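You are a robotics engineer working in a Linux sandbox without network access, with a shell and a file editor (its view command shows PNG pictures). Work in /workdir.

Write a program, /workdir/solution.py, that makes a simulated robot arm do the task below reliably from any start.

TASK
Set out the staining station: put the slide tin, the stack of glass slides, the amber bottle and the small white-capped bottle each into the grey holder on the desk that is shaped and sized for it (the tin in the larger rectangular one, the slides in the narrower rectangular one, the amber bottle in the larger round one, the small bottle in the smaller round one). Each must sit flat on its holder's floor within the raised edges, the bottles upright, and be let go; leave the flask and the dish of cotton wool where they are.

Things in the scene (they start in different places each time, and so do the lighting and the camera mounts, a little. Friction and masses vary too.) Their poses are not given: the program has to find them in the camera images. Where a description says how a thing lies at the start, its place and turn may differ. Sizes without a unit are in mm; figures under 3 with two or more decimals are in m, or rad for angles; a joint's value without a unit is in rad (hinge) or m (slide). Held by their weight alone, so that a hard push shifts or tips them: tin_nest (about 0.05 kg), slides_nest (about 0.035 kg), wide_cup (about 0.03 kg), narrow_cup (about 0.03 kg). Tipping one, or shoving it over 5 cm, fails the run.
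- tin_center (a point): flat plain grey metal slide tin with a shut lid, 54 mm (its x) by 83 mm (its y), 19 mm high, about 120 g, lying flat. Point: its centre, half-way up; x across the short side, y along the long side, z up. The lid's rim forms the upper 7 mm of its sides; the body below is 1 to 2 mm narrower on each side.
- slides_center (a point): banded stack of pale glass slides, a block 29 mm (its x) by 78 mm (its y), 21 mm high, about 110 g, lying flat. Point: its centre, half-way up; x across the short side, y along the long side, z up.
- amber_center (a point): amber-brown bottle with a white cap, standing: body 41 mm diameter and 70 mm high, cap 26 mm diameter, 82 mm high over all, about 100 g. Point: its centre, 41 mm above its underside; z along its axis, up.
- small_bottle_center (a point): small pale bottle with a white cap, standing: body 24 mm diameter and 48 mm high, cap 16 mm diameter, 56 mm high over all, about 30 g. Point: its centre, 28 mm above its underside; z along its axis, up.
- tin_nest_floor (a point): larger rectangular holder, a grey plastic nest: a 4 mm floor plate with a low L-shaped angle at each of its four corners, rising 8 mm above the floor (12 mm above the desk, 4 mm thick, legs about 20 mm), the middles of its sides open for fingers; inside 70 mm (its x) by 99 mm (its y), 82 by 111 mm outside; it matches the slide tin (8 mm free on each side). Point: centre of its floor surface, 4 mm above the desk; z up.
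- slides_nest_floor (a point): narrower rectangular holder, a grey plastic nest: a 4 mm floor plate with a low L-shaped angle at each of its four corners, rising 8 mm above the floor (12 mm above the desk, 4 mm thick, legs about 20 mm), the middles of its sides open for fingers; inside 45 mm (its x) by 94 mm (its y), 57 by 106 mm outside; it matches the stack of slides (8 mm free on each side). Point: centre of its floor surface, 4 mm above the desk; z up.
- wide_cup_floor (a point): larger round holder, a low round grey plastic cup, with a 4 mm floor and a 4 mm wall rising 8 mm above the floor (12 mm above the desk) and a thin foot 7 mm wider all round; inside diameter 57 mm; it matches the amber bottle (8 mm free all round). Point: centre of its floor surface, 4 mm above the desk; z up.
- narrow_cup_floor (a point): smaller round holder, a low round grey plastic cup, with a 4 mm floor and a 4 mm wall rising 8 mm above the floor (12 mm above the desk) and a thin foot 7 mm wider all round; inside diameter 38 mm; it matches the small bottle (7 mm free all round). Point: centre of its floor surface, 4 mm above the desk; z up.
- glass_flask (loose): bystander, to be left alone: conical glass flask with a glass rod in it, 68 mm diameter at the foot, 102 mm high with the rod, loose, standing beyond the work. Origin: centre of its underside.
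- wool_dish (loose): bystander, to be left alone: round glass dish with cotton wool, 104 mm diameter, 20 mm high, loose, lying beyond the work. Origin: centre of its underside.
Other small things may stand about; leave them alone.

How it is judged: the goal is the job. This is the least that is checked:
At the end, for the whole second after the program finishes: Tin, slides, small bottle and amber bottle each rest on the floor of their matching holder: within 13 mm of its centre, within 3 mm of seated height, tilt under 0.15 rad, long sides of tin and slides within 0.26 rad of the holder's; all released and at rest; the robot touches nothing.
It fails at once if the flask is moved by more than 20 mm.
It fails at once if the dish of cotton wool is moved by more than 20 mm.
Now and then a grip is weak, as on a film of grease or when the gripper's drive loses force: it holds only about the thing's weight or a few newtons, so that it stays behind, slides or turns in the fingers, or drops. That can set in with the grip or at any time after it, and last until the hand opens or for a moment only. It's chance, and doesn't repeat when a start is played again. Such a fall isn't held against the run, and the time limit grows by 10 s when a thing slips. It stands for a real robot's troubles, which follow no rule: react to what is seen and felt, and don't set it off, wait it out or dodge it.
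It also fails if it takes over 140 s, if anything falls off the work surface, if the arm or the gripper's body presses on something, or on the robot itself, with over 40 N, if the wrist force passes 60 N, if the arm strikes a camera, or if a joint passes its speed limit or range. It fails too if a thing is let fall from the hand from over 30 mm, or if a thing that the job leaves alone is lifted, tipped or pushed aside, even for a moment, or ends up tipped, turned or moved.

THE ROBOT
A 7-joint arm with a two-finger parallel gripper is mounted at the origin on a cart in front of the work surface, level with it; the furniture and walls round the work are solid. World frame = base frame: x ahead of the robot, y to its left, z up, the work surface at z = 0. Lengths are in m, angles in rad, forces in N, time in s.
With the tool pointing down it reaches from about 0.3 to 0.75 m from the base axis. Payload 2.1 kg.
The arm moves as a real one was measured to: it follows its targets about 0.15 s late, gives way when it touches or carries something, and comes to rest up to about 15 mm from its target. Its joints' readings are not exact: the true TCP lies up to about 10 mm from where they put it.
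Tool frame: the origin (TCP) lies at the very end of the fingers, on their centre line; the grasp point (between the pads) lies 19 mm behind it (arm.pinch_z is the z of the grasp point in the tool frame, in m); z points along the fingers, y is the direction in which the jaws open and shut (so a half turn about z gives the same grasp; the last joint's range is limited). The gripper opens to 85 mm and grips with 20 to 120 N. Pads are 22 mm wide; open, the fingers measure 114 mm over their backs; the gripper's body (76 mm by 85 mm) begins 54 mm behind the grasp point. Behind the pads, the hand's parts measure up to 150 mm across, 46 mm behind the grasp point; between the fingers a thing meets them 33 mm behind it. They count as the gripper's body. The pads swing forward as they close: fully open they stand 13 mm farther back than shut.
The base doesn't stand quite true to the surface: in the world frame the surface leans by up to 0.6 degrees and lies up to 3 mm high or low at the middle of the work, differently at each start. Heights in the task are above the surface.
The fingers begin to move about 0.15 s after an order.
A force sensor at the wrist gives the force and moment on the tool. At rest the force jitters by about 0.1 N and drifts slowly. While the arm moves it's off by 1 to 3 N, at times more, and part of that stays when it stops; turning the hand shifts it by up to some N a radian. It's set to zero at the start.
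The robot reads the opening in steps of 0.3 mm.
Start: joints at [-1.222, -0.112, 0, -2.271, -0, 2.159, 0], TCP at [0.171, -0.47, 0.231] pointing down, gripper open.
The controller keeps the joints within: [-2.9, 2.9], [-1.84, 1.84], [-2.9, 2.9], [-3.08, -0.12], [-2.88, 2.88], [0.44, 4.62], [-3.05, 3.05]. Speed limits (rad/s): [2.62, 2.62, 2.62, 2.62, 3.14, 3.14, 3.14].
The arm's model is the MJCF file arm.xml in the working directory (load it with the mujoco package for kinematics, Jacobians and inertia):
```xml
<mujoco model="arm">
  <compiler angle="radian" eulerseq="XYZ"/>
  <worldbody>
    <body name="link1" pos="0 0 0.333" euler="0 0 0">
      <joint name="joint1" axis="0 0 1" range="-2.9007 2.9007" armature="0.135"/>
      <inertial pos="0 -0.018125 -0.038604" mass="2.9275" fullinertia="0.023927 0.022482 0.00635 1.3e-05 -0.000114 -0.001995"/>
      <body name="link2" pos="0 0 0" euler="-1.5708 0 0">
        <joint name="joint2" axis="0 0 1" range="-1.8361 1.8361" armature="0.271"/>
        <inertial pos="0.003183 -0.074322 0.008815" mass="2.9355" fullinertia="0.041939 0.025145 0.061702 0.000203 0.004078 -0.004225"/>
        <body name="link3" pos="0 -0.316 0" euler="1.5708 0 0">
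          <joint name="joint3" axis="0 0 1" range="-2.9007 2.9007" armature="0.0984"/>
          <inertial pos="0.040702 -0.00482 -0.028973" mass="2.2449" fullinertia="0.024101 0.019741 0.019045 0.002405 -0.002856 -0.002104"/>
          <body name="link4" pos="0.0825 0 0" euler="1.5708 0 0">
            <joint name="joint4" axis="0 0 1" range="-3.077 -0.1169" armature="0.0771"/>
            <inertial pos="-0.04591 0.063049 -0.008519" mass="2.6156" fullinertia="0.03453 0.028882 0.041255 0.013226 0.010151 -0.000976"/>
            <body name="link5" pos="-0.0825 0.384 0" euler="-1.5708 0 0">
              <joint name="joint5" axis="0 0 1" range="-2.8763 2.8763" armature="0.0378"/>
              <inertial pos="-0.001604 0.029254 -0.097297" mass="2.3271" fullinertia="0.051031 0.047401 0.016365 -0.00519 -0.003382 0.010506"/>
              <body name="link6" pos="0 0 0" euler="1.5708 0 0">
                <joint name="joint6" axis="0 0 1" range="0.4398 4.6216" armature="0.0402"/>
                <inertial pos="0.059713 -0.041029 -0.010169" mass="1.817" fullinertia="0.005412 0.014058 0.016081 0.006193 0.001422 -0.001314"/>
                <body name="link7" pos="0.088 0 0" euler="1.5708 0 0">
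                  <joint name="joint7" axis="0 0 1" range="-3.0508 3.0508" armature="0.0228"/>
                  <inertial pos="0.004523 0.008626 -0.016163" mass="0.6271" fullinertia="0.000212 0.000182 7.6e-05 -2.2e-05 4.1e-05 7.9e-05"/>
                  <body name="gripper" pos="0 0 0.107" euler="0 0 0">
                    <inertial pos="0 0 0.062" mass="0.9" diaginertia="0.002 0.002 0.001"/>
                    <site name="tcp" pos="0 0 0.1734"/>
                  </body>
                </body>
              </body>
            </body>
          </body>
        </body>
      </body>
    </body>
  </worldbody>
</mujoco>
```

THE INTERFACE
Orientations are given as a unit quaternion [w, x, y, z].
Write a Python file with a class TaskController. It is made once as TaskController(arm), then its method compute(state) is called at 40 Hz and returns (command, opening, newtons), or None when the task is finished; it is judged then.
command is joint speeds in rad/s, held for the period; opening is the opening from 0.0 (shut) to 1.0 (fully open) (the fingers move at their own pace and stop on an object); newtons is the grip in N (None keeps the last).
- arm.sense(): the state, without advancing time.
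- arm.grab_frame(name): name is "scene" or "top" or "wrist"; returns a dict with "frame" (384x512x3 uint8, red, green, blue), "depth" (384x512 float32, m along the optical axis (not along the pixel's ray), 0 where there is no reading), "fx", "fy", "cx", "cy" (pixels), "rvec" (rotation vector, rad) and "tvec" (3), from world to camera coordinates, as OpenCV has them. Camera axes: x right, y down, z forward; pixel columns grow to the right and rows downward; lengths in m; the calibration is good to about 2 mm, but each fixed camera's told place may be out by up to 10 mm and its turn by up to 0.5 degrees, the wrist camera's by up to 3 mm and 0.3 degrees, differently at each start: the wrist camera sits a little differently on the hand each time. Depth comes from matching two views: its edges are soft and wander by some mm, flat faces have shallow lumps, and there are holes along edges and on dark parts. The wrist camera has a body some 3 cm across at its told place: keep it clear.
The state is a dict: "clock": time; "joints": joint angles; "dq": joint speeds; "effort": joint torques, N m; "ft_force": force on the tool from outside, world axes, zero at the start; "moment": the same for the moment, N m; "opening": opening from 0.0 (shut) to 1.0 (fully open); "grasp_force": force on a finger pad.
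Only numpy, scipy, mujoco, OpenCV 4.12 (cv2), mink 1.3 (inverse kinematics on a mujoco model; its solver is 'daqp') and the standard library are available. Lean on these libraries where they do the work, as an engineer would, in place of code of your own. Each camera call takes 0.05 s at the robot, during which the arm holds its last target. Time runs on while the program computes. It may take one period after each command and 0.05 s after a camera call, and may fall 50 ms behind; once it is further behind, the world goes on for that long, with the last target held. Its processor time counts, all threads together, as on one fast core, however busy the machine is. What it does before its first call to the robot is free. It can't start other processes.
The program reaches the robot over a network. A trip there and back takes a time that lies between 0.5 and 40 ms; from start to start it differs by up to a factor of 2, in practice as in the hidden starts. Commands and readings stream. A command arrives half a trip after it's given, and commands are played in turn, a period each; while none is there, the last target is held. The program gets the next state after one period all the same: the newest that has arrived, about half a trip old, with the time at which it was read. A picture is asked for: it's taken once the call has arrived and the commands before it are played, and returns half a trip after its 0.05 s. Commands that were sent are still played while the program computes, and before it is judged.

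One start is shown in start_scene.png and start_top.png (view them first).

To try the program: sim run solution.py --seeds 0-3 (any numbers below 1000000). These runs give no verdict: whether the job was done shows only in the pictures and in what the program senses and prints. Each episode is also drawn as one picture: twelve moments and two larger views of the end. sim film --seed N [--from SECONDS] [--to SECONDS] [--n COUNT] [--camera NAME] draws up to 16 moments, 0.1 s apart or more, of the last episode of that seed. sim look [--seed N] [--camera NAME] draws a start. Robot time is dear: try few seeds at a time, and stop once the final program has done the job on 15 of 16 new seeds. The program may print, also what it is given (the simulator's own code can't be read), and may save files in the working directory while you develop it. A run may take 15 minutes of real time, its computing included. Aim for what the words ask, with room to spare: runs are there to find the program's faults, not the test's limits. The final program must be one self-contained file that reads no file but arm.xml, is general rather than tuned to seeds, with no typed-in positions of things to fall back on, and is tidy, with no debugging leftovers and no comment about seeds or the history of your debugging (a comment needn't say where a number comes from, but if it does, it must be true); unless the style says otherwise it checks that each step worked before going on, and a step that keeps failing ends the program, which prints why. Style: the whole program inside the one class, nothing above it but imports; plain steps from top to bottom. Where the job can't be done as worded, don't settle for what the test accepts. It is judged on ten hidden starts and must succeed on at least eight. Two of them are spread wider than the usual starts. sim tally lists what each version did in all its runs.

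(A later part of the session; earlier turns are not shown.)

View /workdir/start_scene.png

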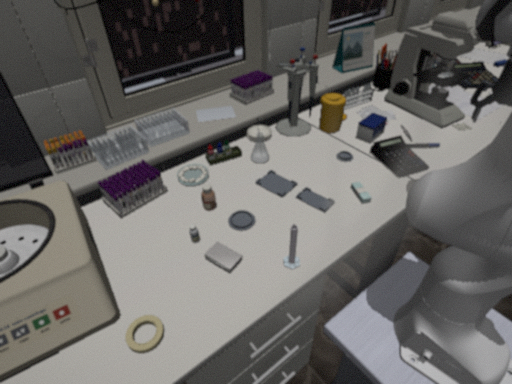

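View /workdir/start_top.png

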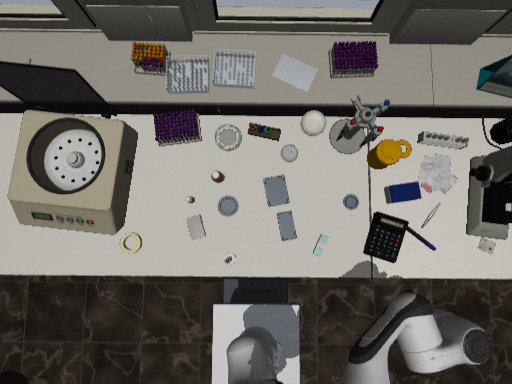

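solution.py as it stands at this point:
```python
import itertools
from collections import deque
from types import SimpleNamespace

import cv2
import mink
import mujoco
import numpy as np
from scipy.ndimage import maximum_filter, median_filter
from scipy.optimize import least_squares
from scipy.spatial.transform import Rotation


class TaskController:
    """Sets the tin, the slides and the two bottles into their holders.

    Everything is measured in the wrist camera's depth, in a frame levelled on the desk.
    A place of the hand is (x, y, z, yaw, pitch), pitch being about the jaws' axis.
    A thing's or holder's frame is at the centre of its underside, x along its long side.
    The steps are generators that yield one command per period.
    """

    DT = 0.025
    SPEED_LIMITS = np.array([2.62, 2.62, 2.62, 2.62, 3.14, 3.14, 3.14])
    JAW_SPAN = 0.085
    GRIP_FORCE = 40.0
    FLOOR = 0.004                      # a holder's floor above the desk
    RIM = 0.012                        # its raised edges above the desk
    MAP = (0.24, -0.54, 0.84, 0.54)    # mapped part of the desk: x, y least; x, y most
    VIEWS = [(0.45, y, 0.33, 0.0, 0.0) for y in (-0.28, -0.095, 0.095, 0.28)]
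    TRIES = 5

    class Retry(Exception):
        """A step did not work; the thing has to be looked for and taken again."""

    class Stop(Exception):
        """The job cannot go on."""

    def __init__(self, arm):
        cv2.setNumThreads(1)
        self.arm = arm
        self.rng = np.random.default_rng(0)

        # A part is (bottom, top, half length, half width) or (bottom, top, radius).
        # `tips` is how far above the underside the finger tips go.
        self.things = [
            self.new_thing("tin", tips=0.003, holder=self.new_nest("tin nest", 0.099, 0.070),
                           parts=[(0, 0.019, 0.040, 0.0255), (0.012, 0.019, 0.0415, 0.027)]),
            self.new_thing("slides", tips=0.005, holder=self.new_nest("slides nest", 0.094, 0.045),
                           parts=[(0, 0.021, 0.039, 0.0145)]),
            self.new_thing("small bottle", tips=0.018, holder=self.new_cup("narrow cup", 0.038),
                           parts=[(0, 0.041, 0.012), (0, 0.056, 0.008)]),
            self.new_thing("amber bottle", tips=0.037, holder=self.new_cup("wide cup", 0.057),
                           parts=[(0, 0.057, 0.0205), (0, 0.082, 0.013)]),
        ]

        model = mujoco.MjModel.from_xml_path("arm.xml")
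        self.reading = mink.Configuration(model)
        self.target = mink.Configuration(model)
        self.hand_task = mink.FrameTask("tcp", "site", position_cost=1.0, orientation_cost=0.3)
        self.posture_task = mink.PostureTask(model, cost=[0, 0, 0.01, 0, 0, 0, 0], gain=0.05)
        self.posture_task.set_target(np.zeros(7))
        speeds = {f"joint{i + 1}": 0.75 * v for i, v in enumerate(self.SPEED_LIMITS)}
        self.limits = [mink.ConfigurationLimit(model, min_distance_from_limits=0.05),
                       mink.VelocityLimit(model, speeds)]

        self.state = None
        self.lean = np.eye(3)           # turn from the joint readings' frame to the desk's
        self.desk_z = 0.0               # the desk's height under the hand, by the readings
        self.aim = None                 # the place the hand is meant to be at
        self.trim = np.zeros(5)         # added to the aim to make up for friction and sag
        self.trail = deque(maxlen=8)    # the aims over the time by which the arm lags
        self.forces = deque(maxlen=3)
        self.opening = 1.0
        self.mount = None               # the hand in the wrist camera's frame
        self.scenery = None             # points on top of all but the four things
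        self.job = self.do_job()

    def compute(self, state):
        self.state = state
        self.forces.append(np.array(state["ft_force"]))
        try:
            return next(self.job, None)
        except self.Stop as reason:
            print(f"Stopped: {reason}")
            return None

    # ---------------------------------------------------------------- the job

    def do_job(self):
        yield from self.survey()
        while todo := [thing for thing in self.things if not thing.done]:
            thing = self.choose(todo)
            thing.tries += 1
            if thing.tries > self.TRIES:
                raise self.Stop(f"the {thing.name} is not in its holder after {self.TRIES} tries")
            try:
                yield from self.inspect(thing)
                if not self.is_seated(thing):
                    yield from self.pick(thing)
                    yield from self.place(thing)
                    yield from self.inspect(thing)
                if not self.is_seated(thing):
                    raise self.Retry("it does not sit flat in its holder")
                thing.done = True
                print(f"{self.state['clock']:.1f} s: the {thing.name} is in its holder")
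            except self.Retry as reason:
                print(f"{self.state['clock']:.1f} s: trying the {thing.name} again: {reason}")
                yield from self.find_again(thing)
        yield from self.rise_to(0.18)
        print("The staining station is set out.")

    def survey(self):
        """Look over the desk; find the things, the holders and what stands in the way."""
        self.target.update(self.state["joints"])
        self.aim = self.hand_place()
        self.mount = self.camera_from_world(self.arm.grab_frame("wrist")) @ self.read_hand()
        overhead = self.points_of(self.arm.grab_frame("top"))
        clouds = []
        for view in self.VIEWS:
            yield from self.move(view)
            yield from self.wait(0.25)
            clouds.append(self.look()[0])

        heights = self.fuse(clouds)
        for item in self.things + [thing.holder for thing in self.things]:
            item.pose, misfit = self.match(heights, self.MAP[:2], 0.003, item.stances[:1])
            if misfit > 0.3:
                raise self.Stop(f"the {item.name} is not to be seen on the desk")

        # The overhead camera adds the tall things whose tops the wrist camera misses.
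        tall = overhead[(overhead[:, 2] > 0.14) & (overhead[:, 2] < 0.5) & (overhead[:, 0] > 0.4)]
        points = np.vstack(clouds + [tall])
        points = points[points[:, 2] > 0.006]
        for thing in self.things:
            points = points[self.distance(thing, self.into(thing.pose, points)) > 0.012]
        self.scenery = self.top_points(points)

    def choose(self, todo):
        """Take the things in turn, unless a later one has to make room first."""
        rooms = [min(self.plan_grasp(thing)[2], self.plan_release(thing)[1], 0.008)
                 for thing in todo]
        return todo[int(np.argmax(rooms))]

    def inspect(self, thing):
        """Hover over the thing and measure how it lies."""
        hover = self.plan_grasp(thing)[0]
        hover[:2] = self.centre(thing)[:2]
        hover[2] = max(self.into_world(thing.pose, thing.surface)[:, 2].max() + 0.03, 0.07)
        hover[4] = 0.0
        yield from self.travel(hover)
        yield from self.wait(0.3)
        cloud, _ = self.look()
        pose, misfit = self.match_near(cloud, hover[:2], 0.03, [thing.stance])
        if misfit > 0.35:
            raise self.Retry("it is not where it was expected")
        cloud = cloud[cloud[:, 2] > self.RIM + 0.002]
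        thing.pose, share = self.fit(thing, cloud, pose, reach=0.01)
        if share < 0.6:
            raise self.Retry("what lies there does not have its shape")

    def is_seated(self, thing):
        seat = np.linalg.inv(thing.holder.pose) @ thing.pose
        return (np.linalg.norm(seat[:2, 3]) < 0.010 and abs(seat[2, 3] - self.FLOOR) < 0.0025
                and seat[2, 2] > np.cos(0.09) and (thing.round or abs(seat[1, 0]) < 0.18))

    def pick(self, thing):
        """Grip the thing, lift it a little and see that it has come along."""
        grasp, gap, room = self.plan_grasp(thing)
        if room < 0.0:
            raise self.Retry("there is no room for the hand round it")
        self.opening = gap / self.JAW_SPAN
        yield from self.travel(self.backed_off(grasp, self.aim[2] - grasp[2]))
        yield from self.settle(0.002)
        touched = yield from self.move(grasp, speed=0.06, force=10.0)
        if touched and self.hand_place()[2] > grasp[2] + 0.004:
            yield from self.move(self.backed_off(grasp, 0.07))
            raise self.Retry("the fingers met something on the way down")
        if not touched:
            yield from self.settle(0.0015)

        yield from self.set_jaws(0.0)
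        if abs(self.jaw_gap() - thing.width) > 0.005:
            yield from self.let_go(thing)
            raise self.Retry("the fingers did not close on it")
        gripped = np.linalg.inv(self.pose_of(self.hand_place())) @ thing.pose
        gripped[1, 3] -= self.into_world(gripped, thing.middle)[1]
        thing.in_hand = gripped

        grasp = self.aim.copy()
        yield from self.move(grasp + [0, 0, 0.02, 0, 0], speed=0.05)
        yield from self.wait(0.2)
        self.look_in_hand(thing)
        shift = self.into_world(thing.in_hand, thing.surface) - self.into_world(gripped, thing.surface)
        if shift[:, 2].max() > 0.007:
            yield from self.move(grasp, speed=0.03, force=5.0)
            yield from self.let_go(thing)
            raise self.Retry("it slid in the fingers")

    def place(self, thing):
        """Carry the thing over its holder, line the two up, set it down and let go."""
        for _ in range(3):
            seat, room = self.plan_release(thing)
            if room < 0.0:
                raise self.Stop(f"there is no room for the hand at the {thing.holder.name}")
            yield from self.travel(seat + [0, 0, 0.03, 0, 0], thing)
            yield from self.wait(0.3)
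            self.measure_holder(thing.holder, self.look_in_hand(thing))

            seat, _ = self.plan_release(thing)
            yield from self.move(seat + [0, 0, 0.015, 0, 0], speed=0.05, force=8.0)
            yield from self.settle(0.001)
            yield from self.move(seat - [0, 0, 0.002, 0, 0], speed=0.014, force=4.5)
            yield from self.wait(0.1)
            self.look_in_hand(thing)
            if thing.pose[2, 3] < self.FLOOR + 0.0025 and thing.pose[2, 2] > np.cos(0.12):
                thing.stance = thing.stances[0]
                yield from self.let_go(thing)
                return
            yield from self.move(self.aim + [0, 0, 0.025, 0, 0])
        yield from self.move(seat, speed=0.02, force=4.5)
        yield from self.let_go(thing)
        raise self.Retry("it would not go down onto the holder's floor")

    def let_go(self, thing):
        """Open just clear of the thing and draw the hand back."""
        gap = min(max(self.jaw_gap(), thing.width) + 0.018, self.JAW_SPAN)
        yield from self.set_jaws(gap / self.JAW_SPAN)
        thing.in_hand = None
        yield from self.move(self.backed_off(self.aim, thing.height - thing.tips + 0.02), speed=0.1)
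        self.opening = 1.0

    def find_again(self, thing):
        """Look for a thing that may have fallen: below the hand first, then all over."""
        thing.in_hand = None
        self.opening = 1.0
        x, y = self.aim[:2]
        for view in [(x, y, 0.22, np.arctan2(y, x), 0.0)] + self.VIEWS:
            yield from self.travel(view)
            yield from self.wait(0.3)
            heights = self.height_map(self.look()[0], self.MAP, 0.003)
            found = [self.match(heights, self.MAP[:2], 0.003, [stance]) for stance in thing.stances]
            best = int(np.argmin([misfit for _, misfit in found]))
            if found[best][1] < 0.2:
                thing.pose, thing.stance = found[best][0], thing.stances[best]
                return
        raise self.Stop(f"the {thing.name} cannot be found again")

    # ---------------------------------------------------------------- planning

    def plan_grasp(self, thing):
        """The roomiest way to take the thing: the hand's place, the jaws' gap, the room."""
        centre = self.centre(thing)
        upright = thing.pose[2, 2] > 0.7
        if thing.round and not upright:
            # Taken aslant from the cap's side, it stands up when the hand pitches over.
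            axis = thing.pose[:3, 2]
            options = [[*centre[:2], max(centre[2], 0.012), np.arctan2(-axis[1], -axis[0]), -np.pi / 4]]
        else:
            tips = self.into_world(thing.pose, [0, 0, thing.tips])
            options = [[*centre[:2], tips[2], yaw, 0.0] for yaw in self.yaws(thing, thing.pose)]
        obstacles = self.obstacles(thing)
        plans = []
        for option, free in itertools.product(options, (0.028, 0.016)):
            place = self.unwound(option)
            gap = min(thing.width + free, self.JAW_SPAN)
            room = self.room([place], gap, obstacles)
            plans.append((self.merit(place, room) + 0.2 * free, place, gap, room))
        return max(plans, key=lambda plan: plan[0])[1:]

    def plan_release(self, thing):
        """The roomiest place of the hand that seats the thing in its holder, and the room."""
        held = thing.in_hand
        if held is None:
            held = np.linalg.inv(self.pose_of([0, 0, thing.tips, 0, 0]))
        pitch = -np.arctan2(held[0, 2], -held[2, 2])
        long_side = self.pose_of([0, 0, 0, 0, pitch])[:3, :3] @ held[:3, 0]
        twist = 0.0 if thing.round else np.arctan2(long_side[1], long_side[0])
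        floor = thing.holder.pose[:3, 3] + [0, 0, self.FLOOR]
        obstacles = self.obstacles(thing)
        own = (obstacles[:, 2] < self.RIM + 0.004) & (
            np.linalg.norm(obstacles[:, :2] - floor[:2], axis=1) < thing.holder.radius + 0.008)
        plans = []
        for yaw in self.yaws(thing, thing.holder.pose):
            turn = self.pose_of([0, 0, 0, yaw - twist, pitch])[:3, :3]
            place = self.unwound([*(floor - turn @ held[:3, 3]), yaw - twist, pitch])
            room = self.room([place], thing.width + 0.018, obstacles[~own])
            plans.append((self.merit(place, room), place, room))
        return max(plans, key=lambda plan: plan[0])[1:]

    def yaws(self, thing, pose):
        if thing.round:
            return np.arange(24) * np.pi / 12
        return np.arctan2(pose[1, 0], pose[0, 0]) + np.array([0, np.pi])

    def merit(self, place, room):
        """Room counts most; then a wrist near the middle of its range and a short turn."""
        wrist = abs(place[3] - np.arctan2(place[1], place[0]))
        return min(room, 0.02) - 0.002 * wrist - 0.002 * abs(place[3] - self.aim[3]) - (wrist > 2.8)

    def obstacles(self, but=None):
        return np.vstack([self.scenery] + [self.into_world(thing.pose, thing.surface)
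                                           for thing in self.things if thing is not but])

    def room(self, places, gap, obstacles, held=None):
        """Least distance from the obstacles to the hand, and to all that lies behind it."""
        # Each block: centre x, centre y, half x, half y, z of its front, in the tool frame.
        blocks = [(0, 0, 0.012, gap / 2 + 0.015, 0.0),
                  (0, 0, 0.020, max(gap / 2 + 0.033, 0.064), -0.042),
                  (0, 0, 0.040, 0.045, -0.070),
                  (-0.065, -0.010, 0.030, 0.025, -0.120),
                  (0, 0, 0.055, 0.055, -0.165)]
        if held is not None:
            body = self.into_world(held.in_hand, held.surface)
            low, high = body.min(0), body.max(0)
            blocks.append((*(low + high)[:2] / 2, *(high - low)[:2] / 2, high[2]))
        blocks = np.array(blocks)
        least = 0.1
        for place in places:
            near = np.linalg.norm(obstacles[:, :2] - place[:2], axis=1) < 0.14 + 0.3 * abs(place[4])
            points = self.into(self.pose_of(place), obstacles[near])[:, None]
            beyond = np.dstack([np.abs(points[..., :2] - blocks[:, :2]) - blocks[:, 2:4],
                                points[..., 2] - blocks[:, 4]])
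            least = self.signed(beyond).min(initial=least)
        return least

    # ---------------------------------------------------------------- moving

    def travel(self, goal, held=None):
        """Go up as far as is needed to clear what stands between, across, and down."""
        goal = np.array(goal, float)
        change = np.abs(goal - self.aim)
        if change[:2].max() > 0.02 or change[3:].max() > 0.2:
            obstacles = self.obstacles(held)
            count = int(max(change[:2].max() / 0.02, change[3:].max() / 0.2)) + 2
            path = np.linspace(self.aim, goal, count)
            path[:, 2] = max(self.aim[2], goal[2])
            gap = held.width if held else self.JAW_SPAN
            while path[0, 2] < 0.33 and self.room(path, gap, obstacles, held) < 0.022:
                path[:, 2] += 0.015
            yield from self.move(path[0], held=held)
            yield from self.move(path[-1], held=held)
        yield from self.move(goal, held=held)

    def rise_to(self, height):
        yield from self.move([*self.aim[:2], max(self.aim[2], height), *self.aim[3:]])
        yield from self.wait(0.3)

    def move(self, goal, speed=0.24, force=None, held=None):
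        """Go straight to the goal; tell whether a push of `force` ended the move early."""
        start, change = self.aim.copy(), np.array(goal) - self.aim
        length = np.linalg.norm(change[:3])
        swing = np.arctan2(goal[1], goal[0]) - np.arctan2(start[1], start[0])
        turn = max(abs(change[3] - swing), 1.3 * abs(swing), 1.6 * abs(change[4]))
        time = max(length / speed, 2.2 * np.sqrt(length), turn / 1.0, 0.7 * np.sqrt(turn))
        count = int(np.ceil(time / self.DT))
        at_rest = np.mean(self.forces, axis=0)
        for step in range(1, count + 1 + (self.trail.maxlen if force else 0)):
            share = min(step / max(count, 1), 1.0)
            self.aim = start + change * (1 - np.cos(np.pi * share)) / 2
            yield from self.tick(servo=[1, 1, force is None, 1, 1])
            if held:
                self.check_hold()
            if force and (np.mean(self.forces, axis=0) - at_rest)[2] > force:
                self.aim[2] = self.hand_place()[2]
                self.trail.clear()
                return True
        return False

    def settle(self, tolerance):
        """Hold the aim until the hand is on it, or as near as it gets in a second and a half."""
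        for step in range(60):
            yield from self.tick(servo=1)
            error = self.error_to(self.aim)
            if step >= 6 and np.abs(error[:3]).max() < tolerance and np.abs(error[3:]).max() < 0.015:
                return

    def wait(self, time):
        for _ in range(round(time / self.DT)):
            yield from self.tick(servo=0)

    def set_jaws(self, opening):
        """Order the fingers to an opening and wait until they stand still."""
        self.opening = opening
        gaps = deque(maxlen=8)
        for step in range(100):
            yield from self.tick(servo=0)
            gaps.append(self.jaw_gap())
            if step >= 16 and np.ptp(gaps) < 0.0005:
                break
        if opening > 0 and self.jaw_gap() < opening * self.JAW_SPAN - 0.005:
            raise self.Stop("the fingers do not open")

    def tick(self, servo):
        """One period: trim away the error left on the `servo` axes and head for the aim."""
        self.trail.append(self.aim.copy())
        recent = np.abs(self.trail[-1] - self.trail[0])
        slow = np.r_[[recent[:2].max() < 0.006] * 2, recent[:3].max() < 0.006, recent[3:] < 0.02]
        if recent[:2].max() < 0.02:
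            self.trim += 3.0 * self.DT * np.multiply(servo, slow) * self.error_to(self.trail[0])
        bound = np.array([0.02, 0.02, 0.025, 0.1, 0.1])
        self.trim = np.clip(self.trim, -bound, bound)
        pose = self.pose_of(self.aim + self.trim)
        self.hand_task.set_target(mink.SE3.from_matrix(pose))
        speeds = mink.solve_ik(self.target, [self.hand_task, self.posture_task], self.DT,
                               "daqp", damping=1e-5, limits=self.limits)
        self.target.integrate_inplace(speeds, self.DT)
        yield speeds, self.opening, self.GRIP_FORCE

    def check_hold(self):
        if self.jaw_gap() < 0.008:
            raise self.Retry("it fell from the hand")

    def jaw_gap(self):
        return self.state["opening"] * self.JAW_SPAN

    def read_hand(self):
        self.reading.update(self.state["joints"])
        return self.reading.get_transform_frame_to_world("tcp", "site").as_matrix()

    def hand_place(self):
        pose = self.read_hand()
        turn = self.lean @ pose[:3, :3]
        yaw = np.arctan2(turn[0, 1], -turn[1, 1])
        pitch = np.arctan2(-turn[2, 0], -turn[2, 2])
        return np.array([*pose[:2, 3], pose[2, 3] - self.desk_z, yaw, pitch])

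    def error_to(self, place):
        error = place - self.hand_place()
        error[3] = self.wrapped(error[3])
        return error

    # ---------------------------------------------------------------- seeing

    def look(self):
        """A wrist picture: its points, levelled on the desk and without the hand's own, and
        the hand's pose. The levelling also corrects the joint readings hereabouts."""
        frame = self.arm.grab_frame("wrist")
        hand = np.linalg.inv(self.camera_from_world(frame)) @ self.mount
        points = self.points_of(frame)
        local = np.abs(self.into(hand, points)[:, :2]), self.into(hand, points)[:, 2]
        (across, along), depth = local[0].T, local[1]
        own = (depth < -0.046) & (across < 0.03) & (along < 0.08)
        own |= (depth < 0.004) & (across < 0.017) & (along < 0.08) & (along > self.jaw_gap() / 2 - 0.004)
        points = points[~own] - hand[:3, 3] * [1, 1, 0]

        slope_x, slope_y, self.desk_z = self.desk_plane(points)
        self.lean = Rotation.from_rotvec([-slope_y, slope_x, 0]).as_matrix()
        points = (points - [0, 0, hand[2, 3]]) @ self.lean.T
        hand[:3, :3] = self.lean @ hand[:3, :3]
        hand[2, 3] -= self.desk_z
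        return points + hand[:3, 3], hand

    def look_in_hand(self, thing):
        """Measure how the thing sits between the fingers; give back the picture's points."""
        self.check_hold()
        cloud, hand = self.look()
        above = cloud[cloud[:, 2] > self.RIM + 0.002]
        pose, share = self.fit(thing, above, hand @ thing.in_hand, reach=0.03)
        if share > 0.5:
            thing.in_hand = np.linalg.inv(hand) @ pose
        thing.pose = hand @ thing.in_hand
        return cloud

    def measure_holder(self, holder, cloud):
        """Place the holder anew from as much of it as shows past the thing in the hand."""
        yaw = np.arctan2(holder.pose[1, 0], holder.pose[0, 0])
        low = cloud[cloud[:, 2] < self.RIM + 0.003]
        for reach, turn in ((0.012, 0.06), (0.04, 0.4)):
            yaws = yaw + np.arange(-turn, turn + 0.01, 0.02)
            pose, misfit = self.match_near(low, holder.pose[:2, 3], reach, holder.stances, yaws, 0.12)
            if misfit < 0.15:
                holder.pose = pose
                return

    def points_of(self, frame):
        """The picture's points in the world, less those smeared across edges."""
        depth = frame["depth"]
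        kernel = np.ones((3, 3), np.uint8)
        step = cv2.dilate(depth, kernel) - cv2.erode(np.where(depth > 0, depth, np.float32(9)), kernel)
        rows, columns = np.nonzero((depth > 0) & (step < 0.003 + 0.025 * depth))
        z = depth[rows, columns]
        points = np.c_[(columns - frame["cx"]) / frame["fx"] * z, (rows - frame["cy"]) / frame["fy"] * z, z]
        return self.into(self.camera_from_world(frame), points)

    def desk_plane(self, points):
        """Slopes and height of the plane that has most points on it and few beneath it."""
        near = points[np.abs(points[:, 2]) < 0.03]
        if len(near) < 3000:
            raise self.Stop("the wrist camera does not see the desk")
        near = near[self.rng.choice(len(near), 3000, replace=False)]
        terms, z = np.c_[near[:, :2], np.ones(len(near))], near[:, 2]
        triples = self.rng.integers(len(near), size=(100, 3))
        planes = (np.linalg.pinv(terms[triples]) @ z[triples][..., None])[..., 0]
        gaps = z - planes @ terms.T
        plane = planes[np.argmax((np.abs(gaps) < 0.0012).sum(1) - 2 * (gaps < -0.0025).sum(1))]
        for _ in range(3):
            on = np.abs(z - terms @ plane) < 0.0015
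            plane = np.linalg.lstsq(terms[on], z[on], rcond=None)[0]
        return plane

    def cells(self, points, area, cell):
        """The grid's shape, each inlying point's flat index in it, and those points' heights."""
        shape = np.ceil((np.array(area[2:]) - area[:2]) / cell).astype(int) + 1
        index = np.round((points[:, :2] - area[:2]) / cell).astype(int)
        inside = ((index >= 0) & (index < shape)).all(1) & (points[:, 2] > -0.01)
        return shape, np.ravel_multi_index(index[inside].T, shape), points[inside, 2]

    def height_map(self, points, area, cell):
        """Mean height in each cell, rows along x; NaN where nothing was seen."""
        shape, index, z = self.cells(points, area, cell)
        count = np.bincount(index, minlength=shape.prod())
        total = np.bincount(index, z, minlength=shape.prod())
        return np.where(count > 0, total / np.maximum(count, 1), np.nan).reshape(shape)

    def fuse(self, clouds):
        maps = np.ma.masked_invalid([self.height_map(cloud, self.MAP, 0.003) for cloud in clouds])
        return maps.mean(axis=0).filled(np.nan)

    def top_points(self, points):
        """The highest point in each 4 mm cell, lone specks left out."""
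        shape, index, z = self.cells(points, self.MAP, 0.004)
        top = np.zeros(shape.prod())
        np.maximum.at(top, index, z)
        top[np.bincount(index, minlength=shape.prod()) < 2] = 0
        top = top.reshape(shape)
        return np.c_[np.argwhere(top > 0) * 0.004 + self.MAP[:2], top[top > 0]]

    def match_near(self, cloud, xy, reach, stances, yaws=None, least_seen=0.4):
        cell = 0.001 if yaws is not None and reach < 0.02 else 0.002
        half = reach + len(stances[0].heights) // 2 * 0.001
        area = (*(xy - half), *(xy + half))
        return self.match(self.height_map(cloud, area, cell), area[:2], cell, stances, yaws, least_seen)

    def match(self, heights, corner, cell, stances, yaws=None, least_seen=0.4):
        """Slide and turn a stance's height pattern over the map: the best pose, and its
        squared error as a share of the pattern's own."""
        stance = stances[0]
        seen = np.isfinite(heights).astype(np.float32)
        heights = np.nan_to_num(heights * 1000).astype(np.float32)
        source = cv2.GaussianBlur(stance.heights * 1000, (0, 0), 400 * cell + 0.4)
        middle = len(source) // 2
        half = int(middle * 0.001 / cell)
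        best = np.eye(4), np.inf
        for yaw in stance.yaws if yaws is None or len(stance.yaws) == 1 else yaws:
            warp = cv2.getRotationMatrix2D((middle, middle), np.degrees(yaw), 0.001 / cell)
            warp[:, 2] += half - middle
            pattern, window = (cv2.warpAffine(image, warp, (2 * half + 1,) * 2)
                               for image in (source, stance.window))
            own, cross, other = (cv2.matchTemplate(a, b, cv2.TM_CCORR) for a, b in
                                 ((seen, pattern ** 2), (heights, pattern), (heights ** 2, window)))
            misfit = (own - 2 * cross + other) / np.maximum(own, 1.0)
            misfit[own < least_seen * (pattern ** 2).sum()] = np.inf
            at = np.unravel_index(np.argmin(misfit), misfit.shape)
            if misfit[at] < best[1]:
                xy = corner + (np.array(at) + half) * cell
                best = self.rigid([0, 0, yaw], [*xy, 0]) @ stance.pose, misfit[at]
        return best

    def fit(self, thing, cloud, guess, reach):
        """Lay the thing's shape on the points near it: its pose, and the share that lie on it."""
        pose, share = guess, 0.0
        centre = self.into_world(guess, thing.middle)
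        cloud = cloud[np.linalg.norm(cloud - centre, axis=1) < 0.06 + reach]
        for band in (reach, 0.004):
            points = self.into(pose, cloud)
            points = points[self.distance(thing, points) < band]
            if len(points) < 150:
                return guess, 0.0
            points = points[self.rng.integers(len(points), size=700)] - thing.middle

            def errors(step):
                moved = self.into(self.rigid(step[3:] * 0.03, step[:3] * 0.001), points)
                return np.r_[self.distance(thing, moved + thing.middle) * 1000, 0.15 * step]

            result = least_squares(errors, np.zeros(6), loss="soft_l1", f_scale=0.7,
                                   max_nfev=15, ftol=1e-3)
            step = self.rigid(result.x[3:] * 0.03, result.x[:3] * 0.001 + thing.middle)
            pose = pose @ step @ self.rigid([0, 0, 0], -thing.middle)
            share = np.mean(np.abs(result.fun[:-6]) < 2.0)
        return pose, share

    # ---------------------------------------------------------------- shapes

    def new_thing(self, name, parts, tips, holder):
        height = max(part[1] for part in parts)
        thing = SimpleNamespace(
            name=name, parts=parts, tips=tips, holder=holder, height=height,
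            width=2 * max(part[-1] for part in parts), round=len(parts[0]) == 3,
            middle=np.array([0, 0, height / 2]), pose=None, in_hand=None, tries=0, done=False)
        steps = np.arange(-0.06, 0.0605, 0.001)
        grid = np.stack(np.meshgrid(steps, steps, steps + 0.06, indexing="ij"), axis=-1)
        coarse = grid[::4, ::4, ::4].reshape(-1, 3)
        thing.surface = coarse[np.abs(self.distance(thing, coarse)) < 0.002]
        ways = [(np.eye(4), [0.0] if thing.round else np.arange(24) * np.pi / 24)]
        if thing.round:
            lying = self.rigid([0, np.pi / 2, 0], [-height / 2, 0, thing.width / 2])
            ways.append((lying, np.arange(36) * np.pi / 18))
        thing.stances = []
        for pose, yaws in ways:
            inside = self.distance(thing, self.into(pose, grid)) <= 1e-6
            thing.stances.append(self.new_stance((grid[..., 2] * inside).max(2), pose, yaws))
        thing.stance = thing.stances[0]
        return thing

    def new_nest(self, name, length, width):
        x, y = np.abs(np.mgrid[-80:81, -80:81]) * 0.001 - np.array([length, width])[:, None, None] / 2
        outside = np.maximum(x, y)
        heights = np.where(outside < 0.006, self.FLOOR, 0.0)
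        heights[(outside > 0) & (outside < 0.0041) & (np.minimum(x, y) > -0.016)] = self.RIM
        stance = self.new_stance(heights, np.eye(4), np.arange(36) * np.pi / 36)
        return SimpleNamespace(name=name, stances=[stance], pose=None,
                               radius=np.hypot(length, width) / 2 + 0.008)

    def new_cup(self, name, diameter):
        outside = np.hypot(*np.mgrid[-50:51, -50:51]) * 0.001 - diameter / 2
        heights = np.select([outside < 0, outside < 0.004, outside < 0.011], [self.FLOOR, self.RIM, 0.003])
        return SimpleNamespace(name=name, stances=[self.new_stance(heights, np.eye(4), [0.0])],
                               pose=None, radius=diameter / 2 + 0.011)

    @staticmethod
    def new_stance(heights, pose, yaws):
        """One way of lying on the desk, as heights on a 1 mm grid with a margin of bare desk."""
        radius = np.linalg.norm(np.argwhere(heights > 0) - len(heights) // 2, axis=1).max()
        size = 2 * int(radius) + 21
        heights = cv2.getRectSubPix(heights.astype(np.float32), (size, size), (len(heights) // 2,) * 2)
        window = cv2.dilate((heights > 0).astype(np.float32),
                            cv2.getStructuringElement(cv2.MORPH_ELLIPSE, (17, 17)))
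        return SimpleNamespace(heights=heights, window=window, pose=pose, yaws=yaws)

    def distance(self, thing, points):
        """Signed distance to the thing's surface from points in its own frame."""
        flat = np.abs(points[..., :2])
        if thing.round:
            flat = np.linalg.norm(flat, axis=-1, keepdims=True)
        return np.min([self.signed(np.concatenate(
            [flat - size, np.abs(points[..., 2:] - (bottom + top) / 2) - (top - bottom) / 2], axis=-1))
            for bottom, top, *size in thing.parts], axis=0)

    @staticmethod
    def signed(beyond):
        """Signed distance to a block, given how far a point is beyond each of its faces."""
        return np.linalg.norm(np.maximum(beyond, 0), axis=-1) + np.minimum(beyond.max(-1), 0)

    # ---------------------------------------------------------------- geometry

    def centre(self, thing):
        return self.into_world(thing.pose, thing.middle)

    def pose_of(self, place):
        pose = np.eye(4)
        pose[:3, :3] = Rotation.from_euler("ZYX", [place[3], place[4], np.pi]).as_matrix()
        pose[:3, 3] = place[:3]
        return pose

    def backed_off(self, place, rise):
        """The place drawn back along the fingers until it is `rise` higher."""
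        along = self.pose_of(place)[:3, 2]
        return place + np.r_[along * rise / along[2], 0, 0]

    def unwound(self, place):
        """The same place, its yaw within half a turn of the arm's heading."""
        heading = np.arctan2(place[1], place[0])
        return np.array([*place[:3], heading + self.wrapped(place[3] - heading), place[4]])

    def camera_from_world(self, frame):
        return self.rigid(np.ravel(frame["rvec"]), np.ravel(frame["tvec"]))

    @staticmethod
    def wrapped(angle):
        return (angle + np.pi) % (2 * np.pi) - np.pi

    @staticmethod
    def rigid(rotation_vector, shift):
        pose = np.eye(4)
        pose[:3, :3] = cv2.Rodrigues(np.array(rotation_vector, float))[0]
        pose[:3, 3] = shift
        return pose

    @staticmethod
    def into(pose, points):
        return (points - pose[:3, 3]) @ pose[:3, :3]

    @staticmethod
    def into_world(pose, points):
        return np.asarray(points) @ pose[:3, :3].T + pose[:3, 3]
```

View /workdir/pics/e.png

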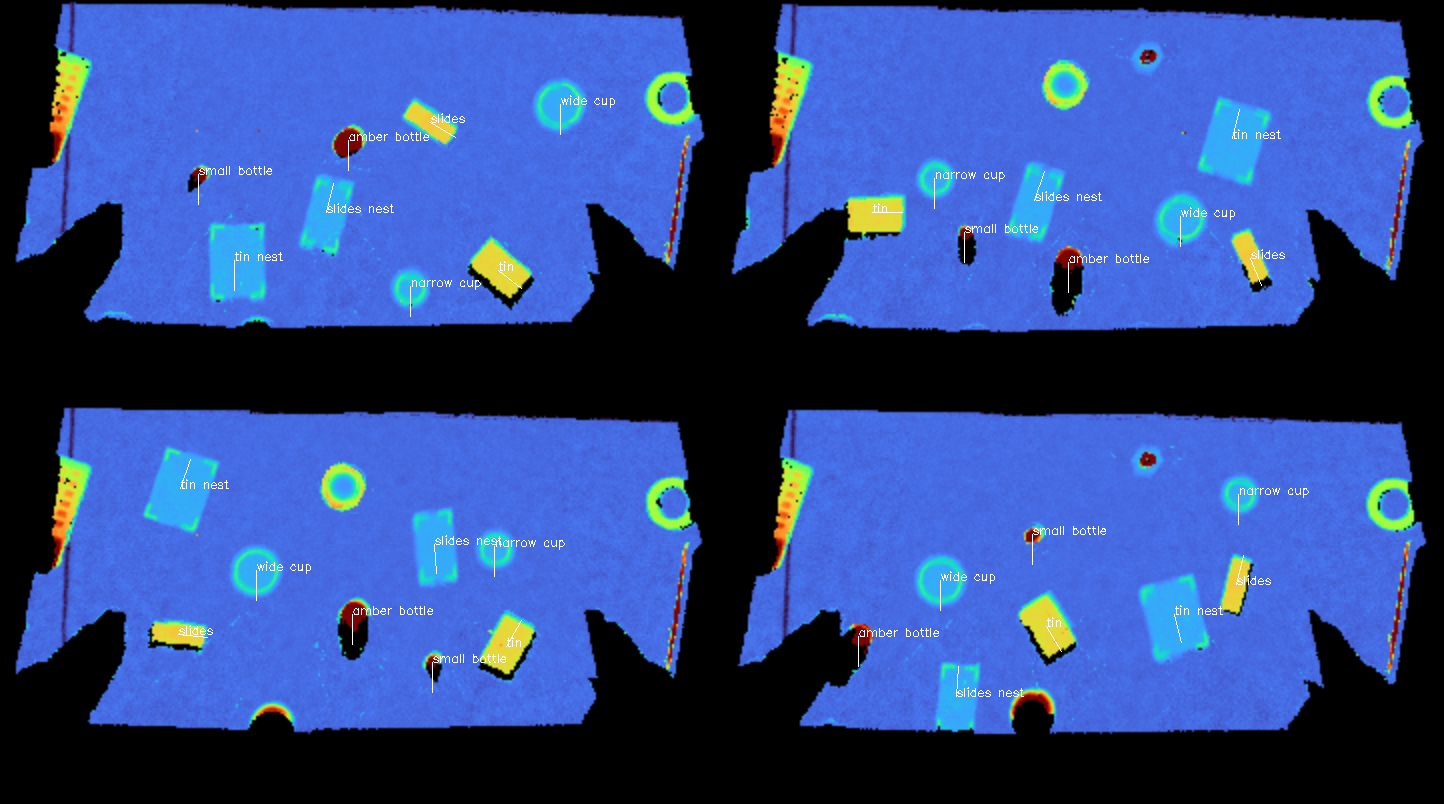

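```bash
cd /workdir; python - <<'E'
s=open('solution.py').read()
s=s.replace('''    VIEWS = [(0.45, y, 0.33, 0.0, 0.0) for y in (-0.28, -0.095, 0.095, 0.28)]
''','''    VIEWS = [(x, y, 0.32, 0.0, 0.0) for x, y in
             ((0.39, -0.24), (0.39, 0.0), (0.39, 0.24), (0.55, 0.24), (0.55, 0.0), (0.55, -0.22))]
''')
s=s.replace("from scipy.ndimage import maximum_filter, median_filter\n","")
s=s.replace("from scipy.spatial.transform","from scipy.spatial import cKDTree\nfrom scipy.spatial.transform")
s=s.replace('''        for view in [(x, y, 0.22, np.arctan2(y, x), 0.0)] + self.VIEWS:
            yield from self.travel(view)
            yield from self.wait(0.3)
            heights = self.height_map(self.look()[0], self.MAP, 0.003)
''','''        others = self.obstacles(thing)
        others = cKDTree(others[others[:, 2] > self.RIM + 0.004])
        for view in [(x, y, 0.22, np.arctan2(y, x), 0.0)] + self.VIEWS:
            yield from self.travel(view)
            yield from self.wait(0.3)
            cloud = self.look()[0]
            apart = np.isinf(others.query(cloud, distance_upper_bound=0.008)[0])
            heights = self.height_map(cloud[apart], self.MAP, 0.003)
''')
s=s.replace('''        local = np.abs(self.into(hand, points)[:, :2]), self.into(hand, points)[:, 2]
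        (across, along), depth = local[0].T, local[1]
''','''        local = self.into(hand, points)
        across, along, depth = np.abs(local[:, 0]), np.abs(local[:, 1]), local[:, 2]
''')
open('solution.py','w').write(s)
E
cat > dev/wrap.py <<'E'

import pickle, time as _t
_Base=TaskController
class _Arm:
    def __init__(s,a,o): s.a=a; s.o=o
    def grab_frame(s,n):
        f=s.a.grab_frame(n); s.o.frames.append(dict(f,name=n,st=s.o.state)); return f
class TaskController(_Base):
    def __init__(s,arm):
        s.frames=[]; s.log=[]; super().__init__(_Arm(arm,s)); s.tag=str(_t.time_ns())[-12:-4]; print('tag',s.tag)
    def P(s,*a): print(f"  {s.state['clock']:.1f} f{len(s.frames)-1}",*a)
    def compute(s,st):
        try: r=super().compute(st)
        except Exception:
            import traceback; print(traceback.format_exc()); r=None
        s.log.append((st,s.aim.copy(),s.trim.copy(),s.hand_place(),s.opening))
        if r is None: pickle.dump((s.frames,s.log,s.scenery),open(f'data/r_{s.tag}.pkl','wb'))
        return r
    def fit(s,th,c,g,reach):
        p,sh=super().fit(th,c,g,reach); d=np.linalg.inv(g)@p
        s.P('fit',th.name,'share %.2f'%sh,'d',(d[:3,3]*1e3).round(1),Rotation.from_matrix(d[:3,:3]).as_rotvec().round(2),'z %.1f tilt %.3f'%(p[2,3]*1e3,np.arccos(min(p[2,2],1))),'gap %.1f'%(s.jaw_gap()*1e3)); return p,sh
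    def match_near(s,c,xy,*a):
        p,m=super().match_near(c,xy,*a); s.P('near',((p[:2,3]-xy)*1e3).round(1),'yaw %.2f mf %.3f'%(np.arctan2(p[1,0],p[0,0]),m)); return p,m
    def is_seated(s,th):
        d=np.linalg.inv(th.holder.pose)@th.pose
        if np.linalg.norm(d[:2,3])<.05: s.P('SEAT',th.name,(d[:3,3]*1e3).round(1),'yaw %.3f tilt %.3f'%(0 if th.round else d[1,0],np.arccos(min(1,d[2,2]))))
        return super().is_seated(th)
    def pick(s,th):
        s.P('PICK',th.name,s.plan_grasp(th)[0].round(3),'room %.3f %.3f'%(s.plan_grasp(th)[2],s.plan_release(th)[1])); yield from super().pick(th)
    def move(s,goal,speed=.24,force=None,held=None):
        r=yield from super().move(goal,speed,force,held)
        if r: s.P('touch at',round((s.aim[2]-goal[2])*1e3,1),'force',force)
        return r
E
cat > dev/go.sh <<'E'
cd /workdir; cat solution.py dev/wrap.py $2 > dev/dbg.py; sim run dev/dbg.py --seeds $1
E
bash dev/go.sh 0-1
```

```text
seed 0: ran (80.64 s, 0.93 s of it while the program computed)
  peaks (forces smoothed over 0.04 s; joint_speed as a share of its limit): {'wrist_N': 8.27, 'joint_speed': 0.48}
  printed:
    tag 84858587
      12.3 f8 near [-5.  7.] yaw 2.62 mf 0.018
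      12.3 f8 fit tin share 1.00 d [1.3 0.7 0.4] [0.   0.   0.06] z 0.4 tilt 0.001 gap 84.9
      12.3 f8 PICK tin [ 0.6    0.226  0.003 -0.467  0.   ] room 0.027 0.075
      16.1 f9 fit tin share 1.00 d [ 0.7 -1.5 -0.3] [-0.01 -0.   -0.01] z 15.4 tilt 0.024 gap 51.6
      20.1 f10 fit tin share 1.00 d [-0.1  2.6 -2.8] [ 0.28 -0.    0.02] z 29.6 tilt 0.267 gap 48.9
      20.1 f10 near [6. 1.] yaw 2.82 mf 0.031
      22.2 f10 touch at 8.4 force 4.5
      22.3 f11 fit tin share 1.00 d [ 0.1 -0.   0.1] [ 0.   -0.   -0.01] z 10.7 tilt 0.263 gap 48.9
      23.1 f12 fit tin share 1.00 d [ 0.2  0.1 -0.1] [0.   0.   0.02] z 30.2 tilt 0.271 gap 48.9
      23.1 f12 near [0. 0.] yaw 2.82 mf 0.023
      25.0 f12 touch at 8.4 force 4.5
      25.1 f13 fit tin share 1.00 d [-0.1  1.3  0.1] [-0.    0.01 -0.02] z 11.1 tilt 0.259 gap 48.9
      25.9 f14 fit tin share 1.00 d [ 0.1  0.4 -0. ] [-0. -0. -0.] z 32.3 tilt 0.264 gap 48.9
      25.9 f14 near [0. 0.] yaw 2.82 mf 0.026
      28.0 f14 touch at 8.8 force 4.5
      28.1 f15 fit tin share 1.00 d [ 0.2 -2.9  0. ] [-0.   -0.    0.01] z 10.5 tilt 0.262 gap 48.9
      29.8 f15 touch at 6.9 force 4.5
    30.7 s: trying the tin again: it would not go down onto the holder's floor
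      35.0 f17 near [1. 3.] yaw 1.44 mf 0.015
      35.0 f17 fit slides share 0.99 d [-0.5  1.2 -0.8] [-0.01 -0.    0.01] z -0.8 tilt 0.015 gap 84.9
      35.0 f17 PICK slides [ 0.588 -0.27   0.004 -1.691  0.   ] room 0.065 0.029
      38.6 f18 fit slides share 0.99 d [ 0.6  0.4 -0.1] [ 0.03  0.   -0.  ] z 14.4 tilt 0.011 gap 27.8
      42.0 f19 fit slides share 1.00 d [ 0.2 -0.4  0. ] [-0.01 -0.    0.01] z 28.7 tilt 0.010 gap 27.8
      42.0 f19 near [2. 4.] yaw 0.11 mf 0.027
      45.3 f20 fit slides share 1.00 d [-0.3 -0.1 -0. ] [-0. -0. -0.] z 8.5 tilt 0.009 gap 27.8
      46.2 f21 fit slides share 1.00 d [0.1 0.7 0. ] [ 0.01  0.   -0.01] z 33.2 tilt 0.011 gap 27.8
      46.2 f21 near [-1.  0.] yaw 0.11 mf 0.025
      48.9 f22 fit slides share 1.00 d [ 0.1 -0.2  0.2] [-0.    0.    0.01] z 3.2 tilt 0.003 gap 27.8
      50.5 f23 near [-1.  1.] yaw 0.13 mf 0.084
      50.5 f23 fit slides share 1.00 d [ 1.  -1.6  3.2] [ 0.   -0.   -0.04] z 3.2 tilt 0.003 gap 84.9
      50.5 f23 SEAT slides [ 0.6 -0.   3.2] yaw -0.014 tilt 0.003
    50.5 s: the slides is in its holder
      52.3 f24 near [-2.  6.] yaw 0.00 mf 0.019
      52.3 f24 fit small bottle share 0.98 d [0.4 1.4 0.2] [ 0.03 -0.02 -0.  ] z 0.2 tilt 0.032 gap 84.9
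      52.3 f24 PICK small bottle [ 0.628  0.118  0.018 -0.262  0.   ] room 0.023 0.024
      55.9 f25 fit small bottle share 0.98 d [ 0.5  0.5 -0.3] [-0.03  0.01 -0.  ] z 17.2 tilt 0.036 gap 21.7
      57.9 f26 fit small bottle share 0.98 d [0.1 0.2 0.1] [ 0.01 -0.    0.  ] z 34.6 tilt 0.009 gap 21.7
      57.9 f26 near [-2.  4.] yaw 0.00 mf 0.036
      61.5 f27 fit small bottle share 0.97 d [-0.2  0.   0. ] [-0.    0.01 -0.  ] z 4.3 tilt 0.008 gap 21.7
      63.2 f28 near [-2. -2.] yaw 0.00 mf 0.058
      63.2 f28 fit small bottle share 0.97 d [2.4 1.7 4.3] [ 0.05 -0.02  0.  ] z 4.3 tilt 0.052 gap 84.9
      63.2 f28 SEAT small bottle [-0.1 -0.1  4.3] yaw 0.000 tilt 0.052
    63.2 s: the small bottle is in its holder
      65.0 f29 near [0. 6.] yaw 0.00 mf 0.009
      65.0 f29 fit amber bottle share 0.99 d [-1.5  0.1 -0.2] [-0.    0.04  0.  ] z -0.2 tilt 0.042 gap 84.9
      65.0 f29 PICK amber bottle [ 0.561 -0.006  0.037 -0.785  0.   ] room 0.016 0.042
      69.0 f30 fit amber bottle share 1.00 d [ 0.3  1.9 -0.5] [ 0. -0. -0.] z 17.7 tilt 0.015 gap 38.4
      71.2 f31 fit amber bottle share 1.00 d [ 0.3  0.1 -0. ] [ 0. -0.  0.] z 33.2 tilt 0.023 gap 38.4
      71.2 f31 near [4. 2.] yaw 0.00 mf 0.034
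      74.6 f32 fit amber bottle share 0.99 d [-0.5  0.1  0.1] [ 0.    0.01 -0.  ] z 3.8 tilt 0.031 gap 38.4
      76.4 f33 near [ 0. -2.] yaw 0.00 mf 0.016
      76.4 f33 fit amber bottle share 1.00 d [-0.8  0.1  3.7] [0.   0.04 0.  ] z 3.7 tilt 0.041 gap 84.9
      76.4 f33 SEAT amber bottle [-0.1 -0.5  3.7] yaw 0.000 tilt 0.041
    76.4 s: the amber bottle is in its holder
      78.2 f34 near [1. 1.] yaw 2.88 mf 0.104
      78.2 f34 fit tin share 1.00 d [ 1.2 -0.   4.4] [ 0.   -0.   -0.07] z 4.4 tilt 0.002 gap 84.9
      78.2 f34 SEAT tin [ 0.2 -0.3  4.4] yaw -0.008 tilt 0.002
      78.2 f34 SEAT tin [ 0.2 -0.3  4.4] yaw -0.008 tilt 0.002
    78.2 s: the tin is in its holder
    The staining station is set out.
seed 1: ran (58.1 s, 0.88 s of it while the program computed)
  peaks (forces smoothed over 0.04 s; joint_speed as a share of its limit): {'wrist_N': 8.08, 'joint_speed': 0.49}
  printed:
    tag 84864801
      11.3 f8 near [-1.  5.] yaw 0.52 mf 0.014
      11.3 f8 fit tin share 1.00 d [-1.  -0.   0.3] [-0.  0.  0.] z 0.3 tilt 0.001 gap 84.9
      11.3 f8 PICK tin [ 0.574 -0.047  0.003  0.528  0.   ] room 0.011 0.017
      14.9 f9 fit tin share 1.00 d [ 0.3 -1.6 -0.2] [-0.02 -0.    0.02] z 14.8 tilt 0.028 gap 51.2
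      16.9 f10 fit tin share 1.00 d [-0.1 -0.6 -0. ] [-0.    0.   -0.01] z 33.7 tilt 0.031 gap 51.2
      16.9 f10 near [-3.  5.] yaw 0.24 mf 0.024
      20.3 f11 fit tin share 1.00 d [-0.   0.8  0. ] [0. 0. 0.] z 4.8 tilt 0.017 gap 51.2
      22.0 f12 near [ 1. -1.] yaw 0.26 mf 0.094
      22.0 f12 fit tin share 1.00 d [-0.1 -0.1  4.3] [ 0.    0.   -0.02] z 4.3 tilt 0.003 gap 84.9
      22.0 f12 SEAT tin [-0.2 -0.3  4.3] yaw 0.001 tilt 0.003
    22.0 s: the tin is in its holder
      24.9 f13 near [2. 6.] yaw 0.00 mf 0.016
      24.9 f13 fit amber bottle share 0.99 d [ 1.4 -2.8 -0.2] [-0.04 -0.01 -0.  ] z -0.2 tilt 0.045 gap 84.9
      24.9 f13 PICK amber bottle [ 0.597 -0.331  0.037  0.     0.   ] room 0.028 0.055
      29.2 f14 fit amber bottle share 0.99 d [-0.9 -0.1 -0.3] [0.02 0.01 0.  ] z 19.8 tilt 0.027 gap 37.7
      31.1 f15 fit amber bottle share 1.00 d [0.2 0.3 0.1] [ 0. -0.  0.] z 35.8 tilt 0.002 gap 37.7
      31.1 f15 near [1. 3.] yaw 0.00 mf 0.028
      33.8 f16 fit amber bottle share 1.00 d [-0.2 -0.1 -0.1] [-0.  0.  0.] z 3.7 tilt 0.006 gap 37.7
      35.6 f17 near [ 0. -0.] yaw 0.00 mf 0.022
      35.6 f17 fit amber bottle share 1.00 d [ 0.1 -1.2  3.7] [-0.04 -0.01 -0.  ] z 3.7 tilt 0.045 gap 84.9
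      35.6 f17 SEAT amber bottle [ 0.9 -0.5  3.7] yaw 0.000 tilt 0.045
    35.6 s: the amber bottle is in its holder
      37.2 f18 near [-2.  2.] yaw 0.00 mf 0.021
      37.2 f18 fit small bottle share 0.96 d [-1.5 -0.5  0.3] [0.01 0.05 0.  ] z 0.3 tilt 0.054 gap 84.9
      37.2 f18 PICK small bottle [ 0.439 -0.071  0.018  0.262  0.   ] room 0.020 -0.007
      40.9 f19 fit small bottle share 0.98 d [ 0.7 -1.6 -0.5] [-0.02 -0.01  0.  ] z 14.5 tilt 0.017 gap 21.4
      45.6 f20 fit small bottle share 0.98 d [-0.1  0.2  0.1] [0.01 0.01 0.  ] z 29.8 tilt 0.010 gap 21.4
      45.6 f20 near [-9.  4.] yaw 0.00 mf 0.020
      48.0 f21 fit small bottle share 0.98 d [ 0.1  0.1 -0.2] [ 0. -0.  0.] z 4.3 tilt 0.011 gap 21.4
      49.7 f22 near [ 2. -2.] yaw 0.00 mf 0.072
      49.7 f22 fit small bottle share 0.97 d [-0.2  0.   4.1] [ 0.04  0.01 -0.  ] z 4.1 tilt 0.044 gap 84.9
      49.7 f22 SEAT small bottle [ 1.4 -2.   4.1] yaw 0.000 tilt 0.044
    49.7 s: the small bottle is in its holder
      53.2 f23 near [-7.  3.] yaw 2.88 mf 0.018
      53.2 f23 fit slides share 1.00 d [-0.   0.8 -0.7] [-0.01  0.    0.03] z -0.7 tilt 0.006 gap 84.9
      53.2 f23 PICK slides [ 0.506  0.233  0.004 -0.233  0.   ] room 0.022 -0.007
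      56.7 f24 fit slides share 1.00 d [ 1.2 -0.4 -0.4] [ 0. -0.  0.] z 13.8 tilt 0.028 gap 27.5
    Stopped: there is no room for the hand at the slides nest
seed 0 drawn, picture: /workdir/pics/film_10_0.png
seed 1 drawn, picture: /workdir/pics/film_10_1.png
2 run
```

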